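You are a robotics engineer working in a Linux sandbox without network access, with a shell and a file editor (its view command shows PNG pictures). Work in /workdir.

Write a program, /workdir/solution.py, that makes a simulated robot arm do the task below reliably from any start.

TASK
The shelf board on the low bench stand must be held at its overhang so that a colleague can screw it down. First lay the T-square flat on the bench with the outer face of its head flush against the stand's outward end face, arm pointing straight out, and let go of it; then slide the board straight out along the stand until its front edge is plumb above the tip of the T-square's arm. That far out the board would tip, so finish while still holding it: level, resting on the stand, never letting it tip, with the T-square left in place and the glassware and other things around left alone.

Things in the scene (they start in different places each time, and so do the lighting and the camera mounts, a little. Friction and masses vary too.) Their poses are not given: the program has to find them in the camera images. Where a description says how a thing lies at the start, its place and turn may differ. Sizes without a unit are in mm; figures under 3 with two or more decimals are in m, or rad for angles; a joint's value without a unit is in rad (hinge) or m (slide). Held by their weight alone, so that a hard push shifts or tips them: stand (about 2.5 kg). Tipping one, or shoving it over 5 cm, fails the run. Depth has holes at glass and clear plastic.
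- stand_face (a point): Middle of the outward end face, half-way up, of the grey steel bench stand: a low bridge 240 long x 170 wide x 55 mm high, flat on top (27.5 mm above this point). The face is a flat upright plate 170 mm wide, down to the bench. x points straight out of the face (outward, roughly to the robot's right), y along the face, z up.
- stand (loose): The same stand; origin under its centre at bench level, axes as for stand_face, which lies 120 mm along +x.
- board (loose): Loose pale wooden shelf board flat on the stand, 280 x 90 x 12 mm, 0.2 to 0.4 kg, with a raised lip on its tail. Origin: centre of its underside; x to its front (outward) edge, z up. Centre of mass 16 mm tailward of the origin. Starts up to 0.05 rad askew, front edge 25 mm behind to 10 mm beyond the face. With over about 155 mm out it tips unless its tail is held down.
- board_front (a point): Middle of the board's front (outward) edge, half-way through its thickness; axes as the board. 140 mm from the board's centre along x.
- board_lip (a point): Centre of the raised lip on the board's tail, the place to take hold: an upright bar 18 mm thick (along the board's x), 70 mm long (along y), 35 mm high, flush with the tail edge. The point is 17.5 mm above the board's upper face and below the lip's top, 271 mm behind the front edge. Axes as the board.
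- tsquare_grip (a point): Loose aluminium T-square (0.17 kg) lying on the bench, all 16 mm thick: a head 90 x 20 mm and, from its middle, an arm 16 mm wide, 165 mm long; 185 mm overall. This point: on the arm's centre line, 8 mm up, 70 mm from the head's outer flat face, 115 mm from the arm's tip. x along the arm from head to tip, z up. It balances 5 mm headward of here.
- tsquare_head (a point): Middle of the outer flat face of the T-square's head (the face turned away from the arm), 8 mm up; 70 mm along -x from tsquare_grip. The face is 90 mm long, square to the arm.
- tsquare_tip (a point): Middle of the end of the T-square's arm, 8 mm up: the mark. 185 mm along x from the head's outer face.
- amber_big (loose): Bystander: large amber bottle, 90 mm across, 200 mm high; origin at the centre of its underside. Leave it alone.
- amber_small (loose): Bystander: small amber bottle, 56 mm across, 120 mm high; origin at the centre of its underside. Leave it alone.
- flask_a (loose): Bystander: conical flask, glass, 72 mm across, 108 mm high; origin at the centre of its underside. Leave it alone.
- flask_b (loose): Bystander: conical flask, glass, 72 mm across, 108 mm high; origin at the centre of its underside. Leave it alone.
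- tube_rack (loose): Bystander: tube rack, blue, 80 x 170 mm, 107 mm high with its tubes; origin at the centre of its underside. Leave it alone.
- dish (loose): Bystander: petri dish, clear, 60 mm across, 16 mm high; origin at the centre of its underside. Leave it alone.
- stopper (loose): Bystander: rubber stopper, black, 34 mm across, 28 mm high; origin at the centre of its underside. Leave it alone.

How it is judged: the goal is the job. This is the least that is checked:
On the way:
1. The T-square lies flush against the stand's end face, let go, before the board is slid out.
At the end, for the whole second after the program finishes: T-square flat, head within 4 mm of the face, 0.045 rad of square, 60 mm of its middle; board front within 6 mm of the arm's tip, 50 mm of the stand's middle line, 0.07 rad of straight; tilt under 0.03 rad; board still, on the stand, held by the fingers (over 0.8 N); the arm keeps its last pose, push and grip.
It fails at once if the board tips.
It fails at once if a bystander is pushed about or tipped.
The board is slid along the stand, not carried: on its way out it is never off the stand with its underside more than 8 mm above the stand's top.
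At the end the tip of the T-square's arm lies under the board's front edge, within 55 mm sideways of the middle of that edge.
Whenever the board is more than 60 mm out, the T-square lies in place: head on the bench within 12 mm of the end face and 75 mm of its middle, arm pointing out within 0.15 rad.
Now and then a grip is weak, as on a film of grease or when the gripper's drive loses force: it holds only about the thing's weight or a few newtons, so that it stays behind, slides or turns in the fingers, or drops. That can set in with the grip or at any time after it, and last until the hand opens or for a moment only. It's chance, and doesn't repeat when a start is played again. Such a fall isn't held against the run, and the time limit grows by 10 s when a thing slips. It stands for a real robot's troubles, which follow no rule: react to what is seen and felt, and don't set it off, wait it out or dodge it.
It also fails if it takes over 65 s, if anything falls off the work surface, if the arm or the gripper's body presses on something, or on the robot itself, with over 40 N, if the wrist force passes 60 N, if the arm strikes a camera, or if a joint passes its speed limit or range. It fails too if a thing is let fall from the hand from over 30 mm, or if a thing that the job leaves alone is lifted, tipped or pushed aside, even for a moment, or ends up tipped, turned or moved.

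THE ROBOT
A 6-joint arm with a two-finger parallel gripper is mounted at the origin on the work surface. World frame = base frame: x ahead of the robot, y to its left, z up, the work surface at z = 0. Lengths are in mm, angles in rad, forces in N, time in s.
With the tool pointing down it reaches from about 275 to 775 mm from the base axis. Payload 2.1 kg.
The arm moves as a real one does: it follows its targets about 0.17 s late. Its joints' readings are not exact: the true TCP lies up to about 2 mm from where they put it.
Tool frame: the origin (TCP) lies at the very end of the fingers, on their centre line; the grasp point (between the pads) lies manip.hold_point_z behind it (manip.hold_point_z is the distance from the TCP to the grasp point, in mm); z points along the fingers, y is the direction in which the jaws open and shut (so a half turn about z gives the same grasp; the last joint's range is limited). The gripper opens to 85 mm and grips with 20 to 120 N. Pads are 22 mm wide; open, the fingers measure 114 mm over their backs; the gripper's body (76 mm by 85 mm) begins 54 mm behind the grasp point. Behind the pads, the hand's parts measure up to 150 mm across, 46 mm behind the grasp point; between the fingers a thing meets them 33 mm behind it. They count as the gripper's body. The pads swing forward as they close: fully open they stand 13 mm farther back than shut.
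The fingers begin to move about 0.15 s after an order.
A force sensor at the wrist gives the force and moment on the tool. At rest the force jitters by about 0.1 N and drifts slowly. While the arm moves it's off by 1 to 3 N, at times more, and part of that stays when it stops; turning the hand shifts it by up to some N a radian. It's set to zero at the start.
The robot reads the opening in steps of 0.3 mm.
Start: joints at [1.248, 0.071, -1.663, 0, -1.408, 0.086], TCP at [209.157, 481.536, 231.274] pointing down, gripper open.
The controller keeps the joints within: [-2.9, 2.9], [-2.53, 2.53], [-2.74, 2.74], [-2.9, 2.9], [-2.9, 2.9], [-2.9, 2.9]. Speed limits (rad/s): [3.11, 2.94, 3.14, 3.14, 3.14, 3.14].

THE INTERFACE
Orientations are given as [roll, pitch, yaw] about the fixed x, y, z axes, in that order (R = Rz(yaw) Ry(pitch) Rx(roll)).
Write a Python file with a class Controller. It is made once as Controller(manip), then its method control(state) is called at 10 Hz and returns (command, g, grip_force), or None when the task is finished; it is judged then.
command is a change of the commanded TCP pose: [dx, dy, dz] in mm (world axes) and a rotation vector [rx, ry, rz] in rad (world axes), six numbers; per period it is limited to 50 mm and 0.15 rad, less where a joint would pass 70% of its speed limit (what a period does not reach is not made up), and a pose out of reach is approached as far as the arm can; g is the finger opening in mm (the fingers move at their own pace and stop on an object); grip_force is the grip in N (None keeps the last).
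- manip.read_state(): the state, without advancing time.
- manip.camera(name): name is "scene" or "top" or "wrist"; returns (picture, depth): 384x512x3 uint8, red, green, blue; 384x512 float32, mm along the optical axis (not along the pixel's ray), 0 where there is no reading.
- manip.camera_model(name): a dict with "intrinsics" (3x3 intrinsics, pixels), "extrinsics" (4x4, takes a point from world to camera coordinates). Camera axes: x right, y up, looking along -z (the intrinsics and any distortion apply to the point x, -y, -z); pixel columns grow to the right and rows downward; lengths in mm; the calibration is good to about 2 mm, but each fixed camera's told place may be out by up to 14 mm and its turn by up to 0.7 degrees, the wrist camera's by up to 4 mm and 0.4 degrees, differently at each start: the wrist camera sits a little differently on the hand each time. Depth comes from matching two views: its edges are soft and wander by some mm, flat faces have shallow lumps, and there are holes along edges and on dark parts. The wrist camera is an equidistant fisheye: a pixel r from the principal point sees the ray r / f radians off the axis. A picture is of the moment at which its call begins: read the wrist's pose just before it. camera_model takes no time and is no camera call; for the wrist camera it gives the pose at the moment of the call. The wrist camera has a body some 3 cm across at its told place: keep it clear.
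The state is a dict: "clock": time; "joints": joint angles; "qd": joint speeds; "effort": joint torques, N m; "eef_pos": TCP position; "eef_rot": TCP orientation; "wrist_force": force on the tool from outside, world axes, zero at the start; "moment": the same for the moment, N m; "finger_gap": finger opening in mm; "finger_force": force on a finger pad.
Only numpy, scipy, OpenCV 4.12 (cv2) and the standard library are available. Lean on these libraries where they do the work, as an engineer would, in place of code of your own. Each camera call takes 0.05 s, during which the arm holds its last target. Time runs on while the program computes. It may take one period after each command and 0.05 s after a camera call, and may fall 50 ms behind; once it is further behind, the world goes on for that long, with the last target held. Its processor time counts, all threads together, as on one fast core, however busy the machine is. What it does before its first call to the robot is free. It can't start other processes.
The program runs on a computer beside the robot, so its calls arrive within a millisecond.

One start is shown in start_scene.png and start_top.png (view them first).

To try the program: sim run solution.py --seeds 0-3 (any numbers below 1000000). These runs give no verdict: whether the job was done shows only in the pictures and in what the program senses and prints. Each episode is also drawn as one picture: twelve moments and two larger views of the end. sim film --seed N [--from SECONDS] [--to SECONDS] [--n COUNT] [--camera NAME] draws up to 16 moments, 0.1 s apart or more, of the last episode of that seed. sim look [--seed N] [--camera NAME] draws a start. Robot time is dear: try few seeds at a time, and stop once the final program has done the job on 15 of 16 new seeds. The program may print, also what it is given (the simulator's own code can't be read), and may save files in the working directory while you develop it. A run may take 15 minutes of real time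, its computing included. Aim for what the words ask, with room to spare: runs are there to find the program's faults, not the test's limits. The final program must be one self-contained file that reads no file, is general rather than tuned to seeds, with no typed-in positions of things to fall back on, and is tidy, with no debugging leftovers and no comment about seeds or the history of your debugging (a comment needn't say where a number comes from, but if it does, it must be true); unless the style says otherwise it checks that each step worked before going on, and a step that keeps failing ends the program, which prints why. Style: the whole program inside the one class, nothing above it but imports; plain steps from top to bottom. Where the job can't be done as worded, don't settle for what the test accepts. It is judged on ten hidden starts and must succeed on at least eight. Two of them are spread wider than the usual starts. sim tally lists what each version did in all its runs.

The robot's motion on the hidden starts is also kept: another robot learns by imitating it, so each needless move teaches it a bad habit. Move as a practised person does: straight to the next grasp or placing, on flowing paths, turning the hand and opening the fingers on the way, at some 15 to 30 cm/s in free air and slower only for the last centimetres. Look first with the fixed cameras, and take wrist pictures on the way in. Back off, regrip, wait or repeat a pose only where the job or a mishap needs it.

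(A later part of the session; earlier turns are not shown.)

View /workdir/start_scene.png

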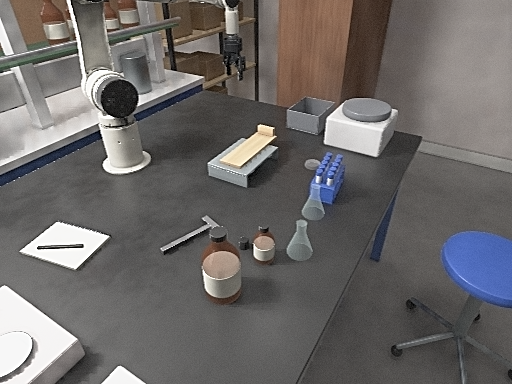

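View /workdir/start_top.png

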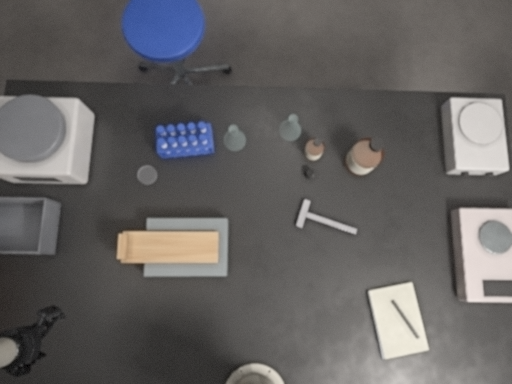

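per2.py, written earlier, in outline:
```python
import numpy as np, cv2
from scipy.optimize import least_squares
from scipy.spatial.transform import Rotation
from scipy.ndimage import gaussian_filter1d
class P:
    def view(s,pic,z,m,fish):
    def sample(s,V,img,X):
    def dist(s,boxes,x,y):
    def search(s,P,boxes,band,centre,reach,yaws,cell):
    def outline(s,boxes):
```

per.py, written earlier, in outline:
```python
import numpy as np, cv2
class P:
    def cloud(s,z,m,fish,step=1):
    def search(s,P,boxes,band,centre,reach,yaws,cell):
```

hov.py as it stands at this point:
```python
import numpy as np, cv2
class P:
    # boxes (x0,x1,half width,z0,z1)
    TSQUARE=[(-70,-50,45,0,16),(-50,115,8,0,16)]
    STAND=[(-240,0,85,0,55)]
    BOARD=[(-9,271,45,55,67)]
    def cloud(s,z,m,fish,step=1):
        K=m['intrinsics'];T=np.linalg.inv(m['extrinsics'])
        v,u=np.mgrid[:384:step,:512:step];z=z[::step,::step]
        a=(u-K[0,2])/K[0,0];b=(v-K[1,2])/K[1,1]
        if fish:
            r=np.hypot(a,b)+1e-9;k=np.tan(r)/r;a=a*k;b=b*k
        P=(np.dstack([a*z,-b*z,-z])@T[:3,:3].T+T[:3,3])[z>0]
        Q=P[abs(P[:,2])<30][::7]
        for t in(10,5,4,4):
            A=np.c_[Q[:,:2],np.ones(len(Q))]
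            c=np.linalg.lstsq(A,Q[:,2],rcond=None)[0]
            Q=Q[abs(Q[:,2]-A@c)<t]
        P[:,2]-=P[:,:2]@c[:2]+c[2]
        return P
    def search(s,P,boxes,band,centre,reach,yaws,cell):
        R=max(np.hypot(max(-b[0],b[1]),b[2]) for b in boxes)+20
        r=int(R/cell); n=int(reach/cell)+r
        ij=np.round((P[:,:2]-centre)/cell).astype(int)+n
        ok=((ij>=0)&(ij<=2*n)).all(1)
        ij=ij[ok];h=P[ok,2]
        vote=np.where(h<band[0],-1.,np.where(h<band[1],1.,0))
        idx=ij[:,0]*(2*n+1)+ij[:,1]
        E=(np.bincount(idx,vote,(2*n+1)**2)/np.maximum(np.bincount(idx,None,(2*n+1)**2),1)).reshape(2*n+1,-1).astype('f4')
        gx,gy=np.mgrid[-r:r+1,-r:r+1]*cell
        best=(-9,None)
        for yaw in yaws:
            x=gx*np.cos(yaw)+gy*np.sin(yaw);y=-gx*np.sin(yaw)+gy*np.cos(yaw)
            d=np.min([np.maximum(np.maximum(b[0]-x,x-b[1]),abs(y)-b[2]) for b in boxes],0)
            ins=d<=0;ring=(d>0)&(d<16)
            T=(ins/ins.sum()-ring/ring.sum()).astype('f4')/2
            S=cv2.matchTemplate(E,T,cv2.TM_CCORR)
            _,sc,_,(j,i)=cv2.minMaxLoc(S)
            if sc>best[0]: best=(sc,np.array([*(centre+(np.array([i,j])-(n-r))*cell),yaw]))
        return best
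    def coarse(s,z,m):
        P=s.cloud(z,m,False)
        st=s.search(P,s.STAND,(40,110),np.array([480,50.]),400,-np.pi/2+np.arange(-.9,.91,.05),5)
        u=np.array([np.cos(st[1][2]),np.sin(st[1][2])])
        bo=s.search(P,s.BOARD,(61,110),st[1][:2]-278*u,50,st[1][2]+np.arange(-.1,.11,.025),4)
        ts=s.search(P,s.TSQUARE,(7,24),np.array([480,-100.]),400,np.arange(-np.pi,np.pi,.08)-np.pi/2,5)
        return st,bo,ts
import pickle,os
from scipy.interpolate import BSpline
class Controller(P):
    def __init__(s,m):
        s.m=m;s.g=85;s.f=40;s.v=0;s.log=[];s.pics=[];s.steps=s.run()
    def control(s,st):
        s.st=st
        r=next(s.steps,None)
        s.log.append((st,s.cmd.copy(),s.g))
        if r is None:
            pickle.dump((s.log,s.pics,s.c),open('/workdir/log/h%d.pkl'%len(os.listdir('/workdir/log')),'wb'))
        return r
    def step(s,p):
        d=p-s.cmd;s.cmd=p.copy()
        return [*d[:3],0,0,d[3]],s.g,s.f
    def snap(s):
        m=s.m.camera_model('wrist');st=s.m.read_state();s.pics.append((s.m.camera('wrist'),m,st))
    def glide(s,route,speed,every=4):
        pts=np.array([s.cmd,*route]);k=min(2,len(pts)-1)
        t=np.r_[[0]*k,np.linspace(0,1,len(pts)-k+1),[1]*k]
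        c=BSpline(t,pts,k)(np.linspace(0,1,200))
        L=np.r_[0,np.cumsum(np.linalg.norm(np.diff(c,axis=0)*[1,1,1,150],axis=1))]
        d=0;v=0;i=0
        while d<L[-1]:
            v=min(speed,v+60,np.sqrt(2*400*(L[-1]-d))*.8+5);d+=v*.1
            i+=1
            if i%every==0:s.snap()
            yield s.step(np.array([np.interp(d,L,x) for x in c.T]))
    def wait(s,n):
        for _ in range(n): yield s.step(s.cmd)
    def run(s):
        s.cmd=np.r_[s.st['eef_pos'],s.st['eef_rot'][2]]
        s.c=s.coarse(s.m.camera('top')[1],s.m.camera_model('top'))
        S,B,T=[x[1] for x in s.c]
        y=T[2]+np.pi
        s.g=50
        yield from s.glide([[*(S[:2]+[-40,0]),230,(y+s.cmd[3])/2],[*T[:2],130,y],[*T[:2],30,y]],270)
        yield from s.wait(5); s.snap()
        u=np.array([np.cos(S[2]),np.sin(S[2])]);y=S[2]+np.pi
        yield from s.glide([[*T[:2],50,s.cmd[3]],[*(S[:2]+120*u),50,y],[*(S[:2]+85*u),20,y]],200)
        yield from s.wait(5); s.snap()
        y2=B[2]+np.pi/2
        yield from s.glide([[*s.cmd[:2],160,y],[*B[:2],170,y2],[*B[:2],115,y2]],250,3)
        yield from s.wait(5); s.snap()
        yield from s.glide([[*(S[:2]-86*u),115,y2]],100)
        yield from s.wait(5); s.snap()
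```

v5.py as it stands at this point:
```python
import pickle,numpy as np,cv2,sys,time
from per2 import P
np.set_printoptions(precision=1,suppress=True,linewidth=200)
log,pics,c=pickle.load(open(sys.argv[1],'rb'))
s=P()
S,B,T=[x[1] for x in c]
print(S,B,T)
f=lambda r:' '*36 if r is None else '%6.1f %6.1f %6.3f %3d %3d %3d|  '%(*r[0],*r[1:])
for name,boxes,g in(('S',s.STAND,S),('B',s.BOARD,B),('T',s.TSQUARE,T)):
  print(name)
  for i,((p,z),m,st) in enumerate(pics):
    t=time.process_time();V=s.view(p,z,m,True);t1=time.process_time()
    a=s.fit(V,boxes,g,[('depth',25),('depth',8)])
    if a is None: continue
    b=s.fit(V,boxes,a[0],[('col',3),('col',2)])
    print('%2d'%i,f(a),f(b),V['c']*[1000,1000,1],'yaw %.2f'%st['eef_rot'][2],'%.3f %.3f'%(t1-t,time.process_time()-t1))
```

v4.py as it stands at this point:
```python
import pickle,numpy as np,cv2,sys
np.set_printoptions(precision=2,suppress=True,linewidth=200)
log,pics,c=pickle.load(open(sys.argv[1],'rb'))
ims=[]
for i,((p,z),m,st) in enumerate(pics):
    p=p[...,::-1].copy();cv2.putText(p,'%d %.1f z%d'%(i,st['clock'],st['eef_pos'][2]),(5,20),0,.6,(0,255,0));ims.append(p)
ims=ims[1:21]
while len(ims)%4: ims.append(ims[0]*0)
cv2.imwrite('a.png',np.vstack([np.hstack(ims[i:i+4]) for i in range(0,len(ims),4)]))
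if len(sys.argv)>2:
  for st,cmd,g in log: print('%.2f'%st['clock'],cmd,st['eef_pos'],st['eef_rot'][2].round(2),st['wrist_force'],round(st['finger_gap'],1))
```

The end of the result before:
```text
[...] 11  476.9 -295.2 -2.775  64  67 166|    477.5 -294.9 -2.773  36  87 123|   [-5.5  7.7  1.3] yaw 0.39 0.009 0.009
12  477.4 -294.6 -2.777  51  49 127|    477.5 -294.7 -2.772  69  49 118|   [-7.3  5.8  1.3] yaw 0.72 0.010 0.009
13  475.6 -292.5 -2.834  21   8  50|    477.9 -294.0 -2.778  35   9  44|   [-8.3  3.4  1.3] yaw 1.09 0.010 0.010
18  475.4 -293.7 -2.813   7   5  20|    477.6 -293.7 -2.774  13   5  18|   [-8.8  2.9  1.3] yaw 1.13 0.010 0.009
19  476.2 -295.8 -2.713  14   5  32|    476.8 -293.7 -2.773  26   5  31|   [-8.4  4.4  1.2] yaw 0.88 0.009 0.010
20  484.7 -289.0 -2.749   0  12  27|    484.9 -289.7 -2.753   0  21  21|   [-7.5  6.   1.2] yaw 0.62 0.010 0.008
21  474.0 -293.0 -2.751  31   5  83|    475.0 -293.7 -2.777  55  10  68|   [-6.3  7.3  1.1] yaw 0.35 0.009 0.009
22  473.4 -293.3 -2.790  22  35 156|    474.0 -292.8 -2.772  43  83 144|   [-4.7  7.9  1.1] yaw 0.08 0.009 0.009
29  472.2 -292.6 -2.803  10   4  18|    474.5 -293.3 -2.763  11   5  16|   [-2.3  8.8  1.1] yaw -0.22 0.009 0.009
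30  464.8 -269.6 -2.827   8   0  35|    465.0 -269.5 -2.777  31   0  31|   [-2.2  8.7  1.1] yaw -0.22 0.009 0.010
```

```bash
cd /workdir; cat > v6.py <<'E'
import pickle,numpy as np,cv2,time
from per2 import P
from per import P as P0
s=P();ims=[]
for k in range(12):
    d=pickle.load(open(f'data/c{k}.pkl','rb'));(p,z),m=d['top']
    S,B,T=[x[1] for x in P0().coarse(z,m)]
    V=s.view(p,z,m,False);K=V['K']
    gx,gy=np.mgrid[900:300:-2,550:-550:-2]
    X=np.dstack([gx,gy,0*gx]);c=(X-V['eye'])@V['R']*[1,-1,-1]
    im=cv2.remap(p[...,::-1].copy(),(c[...,0]/c[...,2]*K[0,0]+K[0,2]).astype('f4'),(c[...,1]/c[...,2]*K[0,0]+K[1,2]).astype('f4'),1)
    im=cv2.convertScaleAbs(im,alpha=1.5)
    def box(pose,b,col):
        R=np.array([[np.cos(pose[2]),-np.sin(pose[2])],[np.sin(pose[2]),np.cos(pose[2])]])
        q=np.array([[b[0],b[2]],[b[1],b[2]],[b[1],-b[2]],[b[0],-b[2]]])@R.T+pose[:2]
        cv2.polylines(im,[np.c_[(550-q[:,1])/2,(900-q[:,0])/2].round().astype('i4')],True,col)
    box(S,s.STAND[0],(0,255,0));box(S,(0,20,45),(0,0,255));box(S,(20,185,8),(0,0,255));box(S,(54,76,35),(0,255,255));box(S,(40,90,68),(255,255,0))
    box(T,(-16,6,35),(0,255,255));box(T,(-30,20,68),(255,255,0));box(B,(-68,68,38),(255,255,0))
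    ims.append(im)
cv2.imwrite('a.png',np.vstack([np.hstack(ims[i*3:i*3+3]) for i in range(4)]))
E
python3 v6.py
```

View /workdir/a.png

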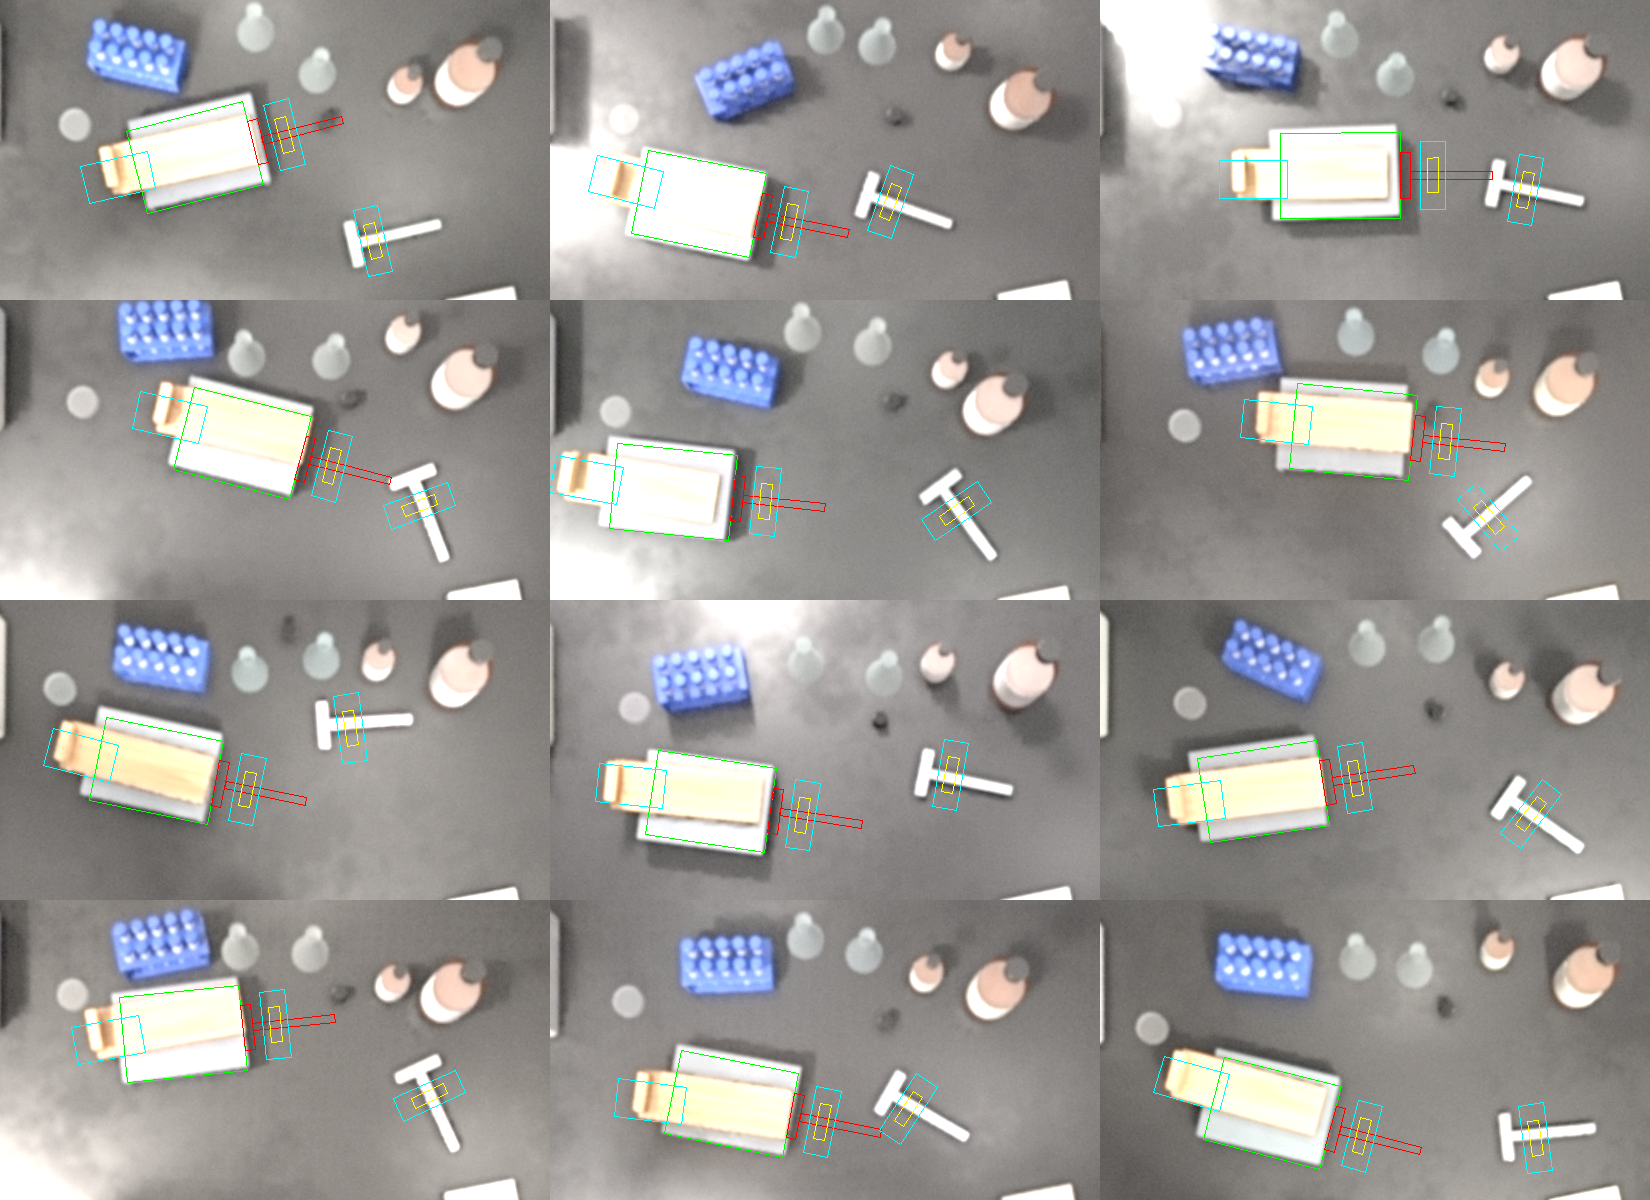

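```bash
cd /workdir; cat > solution.py <<'E'
import cv2
import numpy as np
from scipy.interpolate import BSpline
from scipy.ndimage import gaussian_filter1d
from scipy.optimize import least_squares
from scipy.spatial import cKDTree
from scipy.spatial.transform import Rotation


class Controller:
    """Lays the T-square against the stand, slides the board out to its tip and holds it there.

    Things have planar poses (x, y, yaw), hand waypoints are (x, y, z, yaw); mm, rad, N, s.
    Steps that move the arm are generators, yielding one command per control period.
    """

    # Shapes, as boxes (x from, x to, half width, z from, z to).
    STAND = [(-240, 0, 85, 0, 55)]                          # origin: the end face
    TSQUARE = [(0, 20, 45, 0, 16), (20, 185, 8, 0, 16)]     # origin: the head's outer face
    BOARD = [(-9, 271, 45, 55, 67), (-9, 9, 35, 67, 102)]   # origin: the lip
    ARM_LENGTH, ARM_WIDTH, BALANCE = 185, 16, 65
    LIP_TO_FRONT, LIP_WIDTH = 271, 18

    DT = 0.1
    TRIES = 4
    OPENING = 42        # fingers, round the arm or the lip
    TSQUARE_Z = 3.5     # fingertips when holding the T-square on the bench
    CARRY_Z = 42
    LIP_Z = 68.5        # fingertips just above the board, where they also block its tipping
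    HOLD_DOWN = 4       # push on the board's tail

    def __init__(self, manip):
        self.manip = manip
        self.opening, self.grip = self.OPENING, 30
        self.speed = 0
        self.steps = self.job()

    def control(self, state):
        self.state = state
        try:
            return next(self.steps, None)
        except RuntimeError as reason:
            print("Stopped:", reason)
            return None

    # ------------------------------------------------------------------ the job

    def job(self):
        self.target = self.hand()
        self.survey()

        via = self.way_past_stand()
        for _ in range(self.TRIES):
            if ((yield from self.take_tsquare(via))
                    and (yield from self.carry_tsquare())
                    and (yield from self.seat_tsquare())
                    and (yield from self.go_to_lip())):
                break
            yield from self.let_go_and_find_tsquare()
            via = []
        else:
            raise RuntimeError("could not lay the T-square against the stand")

        for _ in range(self.TRIES):
            if (yield from self.close_on(self.LIP_WIDTH, 40)) and (yield from self.slide_board()):
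                break
            yield from self.take_lip_again()
        else:
            raise RuntimeError("could not slide the board out to the T-square's tip")
        print("Done: holding the board at its overhang.")

    def survey(self):
        """Find the stand, the board, the T-square and what is in the way, with the top camera."""
        view = self.look("top")
        ahead = np.array([480, 0])
        self.stand = self.search(view, self.STAND, (40, 110), ahead, 420,
                                 -np.pi / 2 + np.arange(-0.9, 0.91, 0.05))
        if self.stand is None:
            raise RuntimeError("cannot see the stand")
        self.board = self.search(view, self.BOARD, (61, 110), self.compose(self.stand, (-278, 0, 0))[:2],
                                 60, self.stand[2] + np.arange(-0.1, 0.11, 0.025))
        self.tsquare = self.search(view, self.TSQUARE, (7, 24), ahead, 450, np.arange(-np.pi, np.pi, 0.08))
        if self.board is None or self.tsquare is None:
            raise RuntimeError("cannot see the board or the T-square")
        self.map_bystanders(view)

    def way_past_stand(self):
        """A waypoint that bends the way to the T-square enough for the wrist camera to see the stand."""
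        midway = (self.target[:2] + self.tsquare[:2]) / 2
        return [[*(midway + self.stand[:2]) / 2, self.target[2], (self.target[3] + self.grasp_yaw()) / 2]]

    def take_tsquare(self, via):
        """Come down on the T-square's arm at its balance point and close the fingers."""
        turn = self.grasp_yaw() - self.tsquare[2]

        def route():
            x, y, yaw = self.compose(self.tsquare, (self.BALANCE, 0, turn))
            above = [[x, y, 150, yaw]] if via else []
            return [*via, *above, [x, y, 50, yaw], [x, y, self.TSQUARE_Z, yaw]]

        cues = [(170, self.spot_tsquare), (70, self.spot_tsquare)]
        if via:
            cues.insert(0, (np.linalg.norm(self.stand[:2] - route()[-1][:2]) + 170, self.spot_stand))
        if not ((yield from self.glide(route, 280, cues=cues)) and (yield from self.arrive())):
            return self.mishap("did not get the fingers round the T-square")
        if not (yield from self.close_on(self.ARM_WIDTH, 30)):
            return False
        self.in_hand = self.relative(self.planar(self.hand()), self.tsquare)
        return True

    def carry_tsquare(self):
        """Carry the T-square low over the bench, to just short of the stand's end face."""
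        bow, self.offset = self.plan_carry()
        start = self.target.copy()
        self.slipped, self.face_seen = False, False
        carried = yield from self.glide(
            lambda: self.carry_route(start, bow, self.offset), 200, end_speed=25,
            cues=[(90, self.spot_in_hand), (5, self.spot_in_hand)],
            stop=lambda: self.slipped or not self.gripping(self.ARM_WIDTH))
        return carried or self.mishap("the T-square slipped on the way")

    def seat_tsquare(self):
        """Feel the head up to the face, set the T-square down and let go."""
        inward = -np.array([np.cos(self.stand[2]), np.sin(self.stand[2]), 0])
        doubt = 1.5 if self.face_seen else 10
        yield from self.glide(lambda: [self.placing(doubt, self.offset, self.TSQUARE_Z + 1.5)], 30, end_speed=10)
        if not (yield from self.feel(inward, 2 * doubt + 5, 8, 2.5)):
            return self.mishap("the T-square's head did not meet the face")
        yield from self.feel(np.array([0, 0, -1]), 2, 10, 3)
        self.note_held_tsquare()
        yield from self.release()
        return True

    def go_to_lip(self):
        """Cross over to the board's lip, checking from above on the way that the T-square lies right."""
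        start = self.target.copy()
        self.in_place = None

        def route():
            return [[*start[:2], 135, start[3]], self.at_lip(160), self.at_lip(120), self.at_lip(self.LIP_Z)]

        length = self.spline([start, *route()])[1][-1]
        cues = [(length - 85, self.spot_placing), (130, self.spot_board), (60, self.spot_board)]
        done = yield from self.glide(route, 260, cues=cues, stop=lambda: self.in_place is False or (
            self.in_place is None and self.left < 150))
        if not self.in_place:
            return self.mishap("the T-square is not seen to lie flush and square")
        if not (done and (yield from self.arrive())):
            raise RuntimeError("could not get the fingers round the board's lip")
        return True

    def slide_board(self):
        """Slide the board out along the stand until its front edge is over the T-square's tip."""
        self.in_hand = self.relative(self.planar(self.hand()), self.board)
        self.height, self.miss = self.target[2], None

        def route():
            goal = self.compose(self.stand, (self.tip[0] - self.LIP_TO_FRONT, self.tip[1] / 2, 0))
            return [self.hand_for(goal, self.height)]

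        def slipping():
            self.press_down()
            return not self.gripping(self.LIP_WIDTH)

        cues = [(110, self.spot_overhang), (30, self.spot_overhang)]
        for _ in range(self.TRIES):
            if not (yield from self.glide(route, 110, cues=cues, stop=slipping, blend=(0.5, 0.5, 1, 0.5))):
                return self.mishap("the board slipped or jammed")
            for _ in range(4):
                self.press_down()
                yield self.command([*self.target[:2], self.height, self.target[3]])
            if not self.spot_overhang():
                return self.mishap("cannot see the board on the stand")
            if abs(self.miss[0]) < 1.5 and abs(self.miss[2]) < 0.025:
                return True
            cues = []
        return self.mishap("the board does not follow the hand")

    # ------------------------------------------------------------------ after a mishap

    def mishap(self, what):
        print(f"{self.state['clock']:.1f} s: {what}")
        return False

    def let_go_and_find_tsquare(self):
        """Set the T-square down if it is still in the fingers, then look for it from above."""
        if self.opening == 0:
            self.note_held_tsquare()
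            if self.gripping(self.ARM_WIDTH):
                yield from self.feel(np.array([0, 0, -1]), self.target[2] - self.TSQUARE_Z, 20, 6)
            yield from self.release()
        x, y, _ = self.compose(self.tsquare, (self.BALANCE, 0, 0))
        here, yaw = self.target.copy(), self.grasp_yaw()
        yield from self.glide(lambda: [[*here[:2], max(here[2], 110), here[3]], [x, y, 130, yaw]], 220)
        for camera, reach in (("wrist", 200), ("top", 450)):
            found = self.search(self.look(camera), self.TSQUARE, (7, 24), self.tsquare[:2], reach,
                                np.arange(-np.pi, np.pi, 0.08))
            if found is not None:
                self.tsquare = found
                return
        raise RuntimeError("lost sight of the T-square")

    def take_lip_again(self):
        """Draw the board back to where it rests by itself, then open the fingers round the lip."""
        raise RuntimeError("lip")

    # ------------------------------------------------------------------ where the hand goes

    def grasp_yaw(self):
        """Of the two grasps on the T-square's arm, the nearer that the last joint can reach and place."""
        hand = self.hand()
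        grasp = self.compose(self.tsquare, (self.BALANCE, 0, 0))
        turn = self.wrap(self.stand[2] - grasp[2])

        def last_joint(place, yaw):
            swing = np.arctan2(place[1], place[0]) - np.arctan2(hand[1], hand[0])
            return abs(self.state["joints"][5] + swing - (yaw - hand[3]))

        yaws = [yaw for yaw in grasp[2] + np.pi * np.arange(-2, 3)
                if max(last_joint(grasp, yaw), last_joint(self.stand, yaw + turn)) < 2.82]
        if not yaws:
            raise RuntimeError("the T-square is turned too far for the wrist")
        return min(yaws, key=lambda yaw: abs(yaw - hand[3]))

    def hand_for(self, pose, z):
        """The waypoint that brings the thing in the fingers to a pose."""
        x, y, yaw = self.compose(pose, self.relative(self.in_hand, (0, 0, 0)))
        return np.array([x, y, z, self.target[3] + self.wrap(yaw - self.target[3])])

    def placing(self, gap, offset, z):
        return self.hand_for(self.compose(self.stand, (gap, offset, 0)), z)

    def at_lip(self, z):
        return [*self.board[:2], z, self.wrap(self.board[2] + np.pi / 2)]

    def carry_route(self, start, bow, offset):
        lift = np.array([*start[:2], self.CARRY_Z, start[3]])
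        front = self.placing(35, offset, self.CARRY_Z)
        return [lift, (lift + front) / 2 + [*bow, 0, 0], front, self.placing(10, offset, self.TSQUARE_Z + 4)]

    def plan_carry(self):
        """The least bow of the path and offset along the face that keep clear of everything."""
        load = np.array([self.compose(self.in_hand, (x, y, 0))[:2] for x, y, *_ in self.outline(self.TSQUARE)[::6]])
        fingers = np.array([(x, y) for x in (-11, 11) for y in (-36, 36)])
        knuckles = np.array([(x, y) for x in (-20, 20) for y in (-68, 68)] + [(90, 0)])
        shift = self.stand[:2] - self.surveyed_stand[:2]

        def cost(choice):
            bow, offset = choice
            path = self.spline([self.target, *self.carry_route(self.target, bow, offset)])[0][::10]
            low, high = (np.array([self.spread(self.planar(p), points) for p in path])
                         for points in (np.r_[load, fingers], knuckles))
            room = np.minimum(self.bystanders.query(low - shift, distance_upper_bound=30)[0].min(1),
                              self.tall_bystanders.query(high - shift, distance_upper_bound=30)[0].min(1))
            early = len(path) * 2 // 3
            room[:early] = np.minimum(room[:early], self.distance(self.STAND, self.stand, low[:early]).min(1))
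            return (np.maximum(25 - room, 0) ** 2).mean() + np.linalg.norm(bow) / 20 + abs(offset) / 4

        bows = [(x, y) for x in (0, -50, -100, -160) for y in (0, -70)]
        bow, _ = min(((bow, 0) for bow in bows), key=cost)
        return min(((bow, offset) for offset in (0, -12, 12, -24, 24)), key=cost)

    # ------------------------------------------------------------------ moving and feeling

    def hand(self, state=None):
        state = state or self.state
        return np.array([*state["eef_pos"], state["eef_rot"][2]])

    def command(self, waypoint):
        change = np.array(waypoint) - self.target
        self.target = self.target + change
        return [*change[:3], 0, 0, change[3]], self.opening, self.grip

    def spline(self, points):
        """A smooth curve guided by the waypoints, and the distance along it (a radian counts 130 mm)."""
        degree = min(2, len(points) - 1)
        knots = np.r_[[0] * degree, np.linspace(0, 1, len(points) - degree + 1), [1] * degree]
        curve = BSpline(knots, np.array(points), degree)(np.linspace(0, 1, 201))
        return curve, np.r_[0, np.cumsum(np.linalg.norm(np.diff(curve, axis=0) * [1, 1, 1, 130], axis=1))]

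    def glide(self, route, top_speed, end_speed=0, cues=(), stop=None, blend=0.5):
        """Follow route(), which may shift as pictures come in. False if stopped or bumped.

        A cue (distance to go, look) is tried from that distance on until the look succeeds.
        """
        points = np.array([self.target, *route()], float)
        cues, force, gone, self.left = list(cues), self.state["wrist_force"], 0, np.inf
        while self.left > 0:
            due = next((cue for cue in reversed(cues) if self.left < cue[0]), None)
            if due and due[1]():
                cues = cues[cues.index(due) + 1:]
            if (stop and stop()) or np.linalg.norm(self.state["wrist_force"] - force) > 25:
                self.speed = 0
                yield self.command((self.target + self.hand()) / 2)
                return False
            points[1:] += np.multiply(blend, route() - points[1:])
            curve, along = self.spline(points)
            braking = np.sqrt(end_speed ** 2 + 700 * max(along[-1] - gone, 0) + 15 ** 2) - 12
            self.speed = min(top_speed, self.speed + 60, braking)
            gone += self.speed * self.DT
            self.left = along[-1] - gone
            yield self.command([np.interp(gone, along, axis) for axis in curve.T])
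        self.speed = end_speed
        return True

    def arrive(self):
        """Wait for the arm, which lags, to be all but at its target."""
        for _ in range(10):
            if np.linalg.norm((self.hand() - self.target)[:3]) < 4:
                self.rest_force = self.state["wrist_force"]
                return True
            yield self.command(self.target)
        self.target = self.hand()
        return False

    def feel(self, direction, reach, speed, limit):
        """Creep along a direction until something pushes back; stay touching it. False if nothing does."""
        start, force = self.target.copy(), self.state["wrist_force"]
        self.speed = 0
        for step in range(1, int(reach / (speed * self.DT)) + 3):
            yield self.command(start + np.r_[direction, 0] * min(reach, step * speed * self.DT))
            if (force - self.state["wrist_force"]) @ direction > limit:
                lead = (self.target - self.hand())[:3] @ direction
                yield self.command(self.target - np.r_[direction, 0] * max(lead - 0.5, 0))
                return True
        return False

    def gripping(self, width):
        return abs(self.state["finger_gap"] - width) < 4

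    def close_on(self, width, grip):
        self.opening, self.grip = 0, grip
        for _ in range(12):
            yield self.command(self.target)
            if self.gripping(width) and self.state["finger_force"] > grip / 2:
                return True
        return self.mishap("the fingers have no firm hold")

    def release(self):
        self.opening = self.OPENING
        for _ in range(10):
            yield self.command(self.target)
            if self.state["finger_gap"] > 24:
                return
        raise RuntimeError("the fingers do not open")

    def press_down(self):
        """Trim the hand's height to bear lightly on the board's tail, once that is over the stand."""
        lip = self.relative(self.stand, self.planar(self.hand()))[0]
        wanted = self.HOLD_DOWN * np.clip((lip - self.STAND[0][0]) / 40, 0, 1)
        push = (self.state["wrist_force"] - self.rest_force)[2]
        self.height = np.clip(self.height + np.clip(0.02 * (push - wanted), -0.3, 0.3),
                              self.LIP_Z - 5, self.LIP_Z + 3)

    # ------------------------------------------------------------------ wrist pictures on the way

    def spot_stand(self):
        view = self.look("wrist")
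        stand, board = self.fit(view, self.STAND, self.stand), self.fit(view, self.BOARD, self.board)
        if stand is not None:
            self.tsquare[:2] += stand[:2] - self.stand[:2]
            self.stand = stand
        if board is not None:
            self.board = board
        return stand is not None

    def spot_tsquare(self):
        tsquare = self.fit(self.look("wrist"), self.TSQUARE, self.tsquare)
        if tsquare is not None:
            self.tsquare = tsquare
        return tsquare is not None

    def spot_in_hand(self):
        """See how the T-square sits in the fingers, and the face if that is in view."""
        view = self.look("wrist")
        hand = self.planar(view["hand"])
        tsquare = self.fit(view, self.TSQUARE, self.compose(hand, self.in_hand),
                           lift=view["hand"][2] - self.TSQUARE_Z, ends=0)
        self.slipped = tsquare is None
        if not self.slipped:
            self.in_hand = self.relative(hand, tsquare)
        stand = self.fit(view, self.STAND, self.stand)
        self.face_seen = stand is not None
        if self.face_seen:
            self.stand = stand
        return True

    def note_held_tsquare(self):
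        self.tsquare = self.compose(self.planar(self.hand()), self.in_hand)

    def spot_placing(self):
        """Measure the T-square against the stand in one picture, so that the camera's errors cancel."""
        view = self.look("wrist")
        stand, tsquare = self.fit(view, self.STAND, self.stand), self.fit(view, self.TSQUARE, self.tsquare)
        if stand is None or tsquare is None:
            return False
        self.stand, self.tsquare = stand, tsquare
        gap, offset, skew = lie = self.relative(stand, tsquare)
        self.tip = self.compose(lie, (self.ARM_LENGTH, 0, 0))
        self.in_place = bool(abs(gap) < 2.5 and abs(offset) < 45 and abs(skew) < 0.03)
        return True

    def spot_board(self):
        view = self.look("wrist")
        stand, board = self.fit(view, self.STAND, self.stand), self.fit(view, self.BOARD, self.board)
        if stand is not None:
            self.stand = stand
        if board is not None:
            self.board = board
        return board is not None

    def spot_overhang(self):
        """Measure the held board against the stand in one picture."""
        view = self.look("wrist")
        hand = self.planar(view["hand"])
        stand = self.fit(view, self.STAND, self.stand)
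        board = self.fit(view, self.BOARD, self.compose(hand, self.in_hand), ends=8)
        if stand is None or board is None:
            return False
        self.stand, self.board, self.in_hand = stand, board, self.relative(hand, board)
        self.miss = self.compose(self.relative(stand, board), (self.LIP_TO_FRONT, 0, 0)) - [*self.tip[:2], 0]
        return True

    # ------------------------------------------------------------------ vision

    def look(self, camera):
        """A picture with its points in the world, the camera's tilt and height trued on the bench top."""
        hand = self.hand(self.manip.read_state())
        model = self.manip.camera_model(camera)
        picture, depth = self.manip.camera(camera)
        lens, mount = model["intrinsics"], np.linalg.inv(model["extrinsics"])
        row, column = np.indices(depth.shape)
        x, y = (column - lens[0, 2]) / lens[0, 0], (lens[1, 2] - row) / lens[1, 1]
        if camera == "wrist":
            angle = np.hypot(x, y) + 1e-9
            stretch = np.tan(angle) / angle
            x, y = x * stretch, y * stretch
        rays = np.dstack([x, y, -np.ones_like(x)])
        local = rays * np.where(depth > 0, depth, np.nan)[..., None]
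        axes, eye = mount[:3, :3], mount[:3, 3]

        bench = local.reshape(-1, 3)[::13] @ axes.T + [0, 0, eye[2]]
        bench = bench[abs(bench[:, 2]) < 25]
        if len(bench) < 200:
            raise RuntimeError(f"the {camera} camera does not see the bench")
        basis = np.c_[bench[:, :2], np.ones(len(bench))]
        plane = np.array([0, 0, np.median(bench[:, 2])])
        for tolerance in (10, 5, 3, 3):
            near = abs(bench[:, 2] - basis @ plane) < tolerance
            plane = np.linalg.lstsq(basis[near], bench[near, 2], rcond=None)[0]
        axes = Rotation.from_rotvec([-plane[1], plane[0], 0]).as_matrix() @ axes
        eye = eye - [0, 0, plane[2]]
        points = local @ axes.T + eye
        return {"colour": picture.astype(np.float32), "height": points[..., 2].astype(np.float32),
                "points": points, "rays": rays, "axes": axes, "eye": eye, "lens": lens, "hand": hand}

    def search(self, view, shape, band, centre, reach, yaws, cell=5):
        """Rough pose of a shape whose top is in a band of heights, by template matching; or None."""
        radius = int((max(np.hypot(max(-box[0], box[1]), box[2]) for box in shape) + 20) / cell)
        half = reach // cell + radius
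        size = 2 * half + 1
        points = view["points"][np.isfinite(view["height"])]
        cells = np.round((points[:, :2] - centre) / cell).astype(int) + half
        inside = ((cells >= 0) & (cells < size)).all(1)
        index, height = cells[inside] @ [size, 1], points[inside, 2]
        votes = np.select([height < band[0], height < band[1]], [-1, 1], 0)
        evidence = np.bincount(index, votes, size ** 2) / np.maximum(np.bincount(index, None, size ** 2), 1)
        evidence = evidence.reshape(size, size).astype(np.float32)
        grid = np.dstack(np.mgrid[-radius:radius + 1, -radius:radius + 1]) * cell
        best, pose = 0.45, None
        for yaw in yaws:
            distance = self.distance(shape, (0, 0, yaw), grid)
            body, margin = distance <= 0, (distance > 0) & (distance < 16)
            template = (body / body.sum() - margin / margin.sum()).astype(np.float32) / 2
            _, score, _, (j, i) = cv2.minMaxLoc(cv2.matchTemplate(evidence, template, cv2.TM_CCORR))
            if score > best:
                best, pose = score, np.array([*(centre + (np.array([i, j]) + radius - half) * cell), yaw])
        return pose

    def map_bystanders(self, view):
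        """Keep the footprints of all else that stands on the bench; glass shows as holes in the depth."""
        rays = view["rays"] @ view["axes"].T
        on_bench = view["eye"] - rays * view["eye"][2] / rays[..., 2:]
        holes = np.isnan(view["height"])
        glass = cv2.morphologyEx(holes.astype(np.uint8), cv2.MORPH_OPEN, np.ones((5, 5))) > 0
        height = np.where(glass, np.inf, cv2.medianBlur(np.nan_to_num(view["height"]), 3))
        place = np.where(holes[..., None], on_bench, view["points"])[height > 14][:, :2]
        height = height[height > 14]
        other = np.all([self.distance(shape, pose, place) > 16 for shape, pose in (
            (self.STAND, self.stand), (self.BOARD, self.board), (self.TSQUARE, self.tsquare))], 0)
        self.bystanders, self.tall_bystanders = cKDTree(place[other]), cKDTree(place[other & (height > 45)])
        self.surveyed_stand = self.stand.copy()

    def fit(self, view, shape, pose, lift=0, ends=15):
        """Fit a shape's top edges to a wrist picture, first to steps in depth, then finely to the colours.

        None unless enough of its sides, and `ends` points of its crosswise edges, are where they should be.
        """
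        outline = self.outline(shape)
        pose = np.array(pose, float)
        for by_colour, reach in ((False, 28), (False, 8), (True, 3.5), (True, 2.5)):
            lever, normal = (self.spread((0, 0, pose[2]), outline[:, k:k + 2]) for k in (0, 2))
            edge = np.c_[lever + pose[:2], outline[:, 4] + lift]
            across = np.arange(-reach - 5, reach + 5.1, 0.5)
            probes = edge[:, None] + across[:, None] * np.c_[normal, np.zeros(len(edge))][:, None]
            height = self.sample(view, "height", probes) - edge[:, 2:]
            facing = ((view["eye"][:2] - edge[:, :2]) * normal).sum(1) / (view["eye"][2] - edge[:, 2])
            level, across = abs(height) < 4, across[10:-10]
            if by_colour:
                slope = gaussian_filter1d(self.sample(view, "colour", probes), 1.2, axis=1, order=1)
                contrast = np.linalg.norm(slope, axis=2)[:, 10:-10]
                shift = across[np.nan_to_num(contrast).argmax(1)]
                flank = facing * outline[:, 5]      # a narrow visible flank makes a misleading double edge
                seen = ((contrast.max(1) > 1.5) & (abs(shift) < reach) & ((flank < 0.7) | (flank > reach + 2))
                        & (level[:, :8].sum(1) > 3) & ~(height[:, -8:] > -1).any(1) & ~(height > 8).any(1))
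            else:
                top, below = np.cumsum(level, 1), np.cumsum((height < -4) + 0.8 * np.isnan(height), 1)
                step = np.minimum(top[:, 10:-10] - top[:, :-20], below[:, 20:] - below[:, 10:-10])
                shift = across[(step - 0.02 * abs(across)).argmax(1)] - 4 * np.maximum(facing, 0)
                seen = step.max(1) > 6.5
            turning = (lever[:, 0] * normal[:, 1] - lever[:, 1] * normal[:, 0]) / 100
            slopes = np.r_[np.c_[normal, turning][seen], 0.3 * np.eye(3)]
            wanted = np.r_[shift[seen], 0, 0, 0]
            move = least_squares(lambda m: slopes @ m - wanted, np.zeros(3), lambda m: slopes.copy(),
                                 loss="soft_l1", f_scale=0.5).x
            pose += move * [1, 1, 0.01]
        agree = outline[seen][abs(slopes @ move - wanted)[:-3] < 1.2]
        self.counts = (np.count_nonzero(agree[:, 2]), np.count_nonzero(agree[:, 3]), seen.sum())
        if np.count_nonzero(agree[:, 2]) < ends or np.count_nonzero(agree[:, 3]) < 15:
            return None
        return pose

    def sample(self, view, layer, points):
        """What the wrist's fisheye sees in the direction of world points; NaN outside the picture."""
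        x, y, z = np.moveaxis((points - view["eye"]) @ view["axes"], -1, 0)
        off_axis = np.hypot(x, y) + 1e-9
        scale, lens = np.arctan2(off_axis, -z) / off_axis, view["lens"]
        column, row = lens[0, 2] + lens[0, 0] * x * scale, lens[1, 2] - lens[1, 1] * y * scale
        return cv2.remap(view[layer], column.astype(np.float32), row.astype(np.float32),
                         cv2.INTER_LINEAR, borderValue=(np.nan,) * 3)

    # ------------------------------------------------------------------ plane geometry

    def outline(self, shape):
        """Points along a shape's top edges: x, y, outward normal, height, and the depth of the flank."""
        rows = []
        for x0, x1, half, z0, z1 in shape:
            for side, end in ((-1, x0), (1, x1)):
                rows += [(x, side * half, 0, side, z1, z1 - z0) for x in range(x0 + 3, x1 - 2, 3)]
                rows += [(end, y, side, 0, z1, z1 - z0) for y in range(3 - half, half - 2, 2)]
        return np.array(rows, float)

    def distance(self, shape, pose, points):
        """How far points lie outside a shape's footprint."""
        x, y = np.moveaxis(self.spread((0, 0, -pose[2]), points - np.array(pose[:2])), -1, 0)
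        return np.min([np.maximum(np.maximum(x0 - x, x - x1), abs(y) - half) for x0, x1, half, *_ in shape], 0)

    def spread(self, pose, points):
        """Points given in a pose's own axes, in the world."""
        cos, sin = np.cos(pose[2]), np.sin(pose[2])
        return np.asarray(points) @ np.array([[cos, sin], [-sin, cos]]) + pose[:2]

    def compose(self, frame, pose):
        return np.array([*self.spread(frame, pose[:2]), frame[2] + pose[2]])

    def relative(self, frame, pose):
        offset = np.subtract(pose[:2], frame[:2])
        return np.array([*self.spread((0, 0, -frame[2]), offset), self.wrap(pose[2] - frame[2])])

    def planar(self, waypoint):
        return waypoint[[0, 1, 3]]

    def wrap(self, angle):
        return (angle + np.pi) % (2 * np.pi) - np.pi
E
cat > devtail.py <<'E'

import pickle,os,sys
_Base=Controller
class Controller(_Base):
    def __init__(s,m):
        super().__init__(m);s.L=[];s.P=[];s.ev=[]
        np.set_printoptions(precision=2,suppress=True,linewidth=200)
    def control(s,st):
        try: r=super().control(st)
        except Exception:
            import traceback;print(traceback.format_exc());r=None
        g=s.steps;names=[]
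        while g is not None and getattr(g,'gi_frame',None): names.append(g.gi_code.co_name);g=g.gi_yieldfrom
        s.L.append((st,s.target.copy(),s.opening,'/'.join(names[1:])))
        if r is None:
            n='/workdir/log/r%d.pkl'%len(os.listdir('/workdir/log'))
            pickle.dump((s.L,s.P,s.ev),open(n,'wb'))
            print(n,'tip',getattr(s,'tip',None),'miss',getattr(s,'miss',None),'F',st['wrist_force']-getattr(s,'rest_force',0),'h %.1f'%s.target[2],'plan',getattr(s,'plan',None))
        return r
    def plan_carry(s):
        s.plan=super().plan_carry();return s.plan
    def look(s,c):
        v=super().look(c)
        s.P.append((s.state['clock'],c,v['colour'].astype('u1'),v['height'],v['axes'],v['eye'],v['lens'],v['hand']));return v
    def fit(s,v,sh,p,**k):
        r=super().fit(v,sh,p,**k)
        s.ev.append((s.state['clock'],len(s.P)-1,sys._getframe(1).f_code.co_name,{id(s.STAND):'S',id(s.BOARD):'B',id(s.TSQUARE):'T'}[id(sh)],np.array(p),None if r is None else r.copy(),getattr(s,'counts',None),k));return r
E
cat > dev.sh <<'E'
cd /workdir; cat solution.py devtail.py $2 > dev.py; sim run dev.py --seeds $1 | grep -v drawn
E
cat > show.py <<'E'
import pickle,numpy as np,cv2,sys
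np.set_printoptions(precision=1,suppress=True,linewidth=200,floatmode='fixed')
L,P,ev=pickle.load(open('log/r%s.pkl'%sys.argv[1],'rb'))
f=lambda p:'None' if p is None else '%6.1f %6.1f %6.3f'%tuple(p)
for t,i,fn,n,p,r,c,k in ev: print('%.1f #%d'%(t,i),fn,n,f(p),'->',f(r),c and tuple(map(int,c)))
if len(sys.argv)>2:
  for st,cmd,g,n in L:
    if float(sys.argv[2])<=st['clock']<=float(sys.argv[3]): print('%.2f'%st['clock'],cmd[:3],st['eef_pos'],'%.3f'%st['eef_rot'][2],st['wrist_force'],'g%.1f f%.1f'%(st['finger_gap'],st['finger_force']),n)
ims=[]
for i,p in enumerate(P):
    im=p[2][...,::-1].copy();cv2.putText(im,'%d %.1f z%d'%(i,p[0],p[7][2]),(5,20),0,.6,(0,255,0));ims.append(im)
ims=ims[:20]
while len(ims)%4: ims.append(ims[0]*0)
cv2.imwrite('a.png',np.vstack([np.hstack(ims[i:i+4]) for i in range(0,len(ims),4)]))
E
bash dev.sh 0; python3 show.py 3 3 40
```

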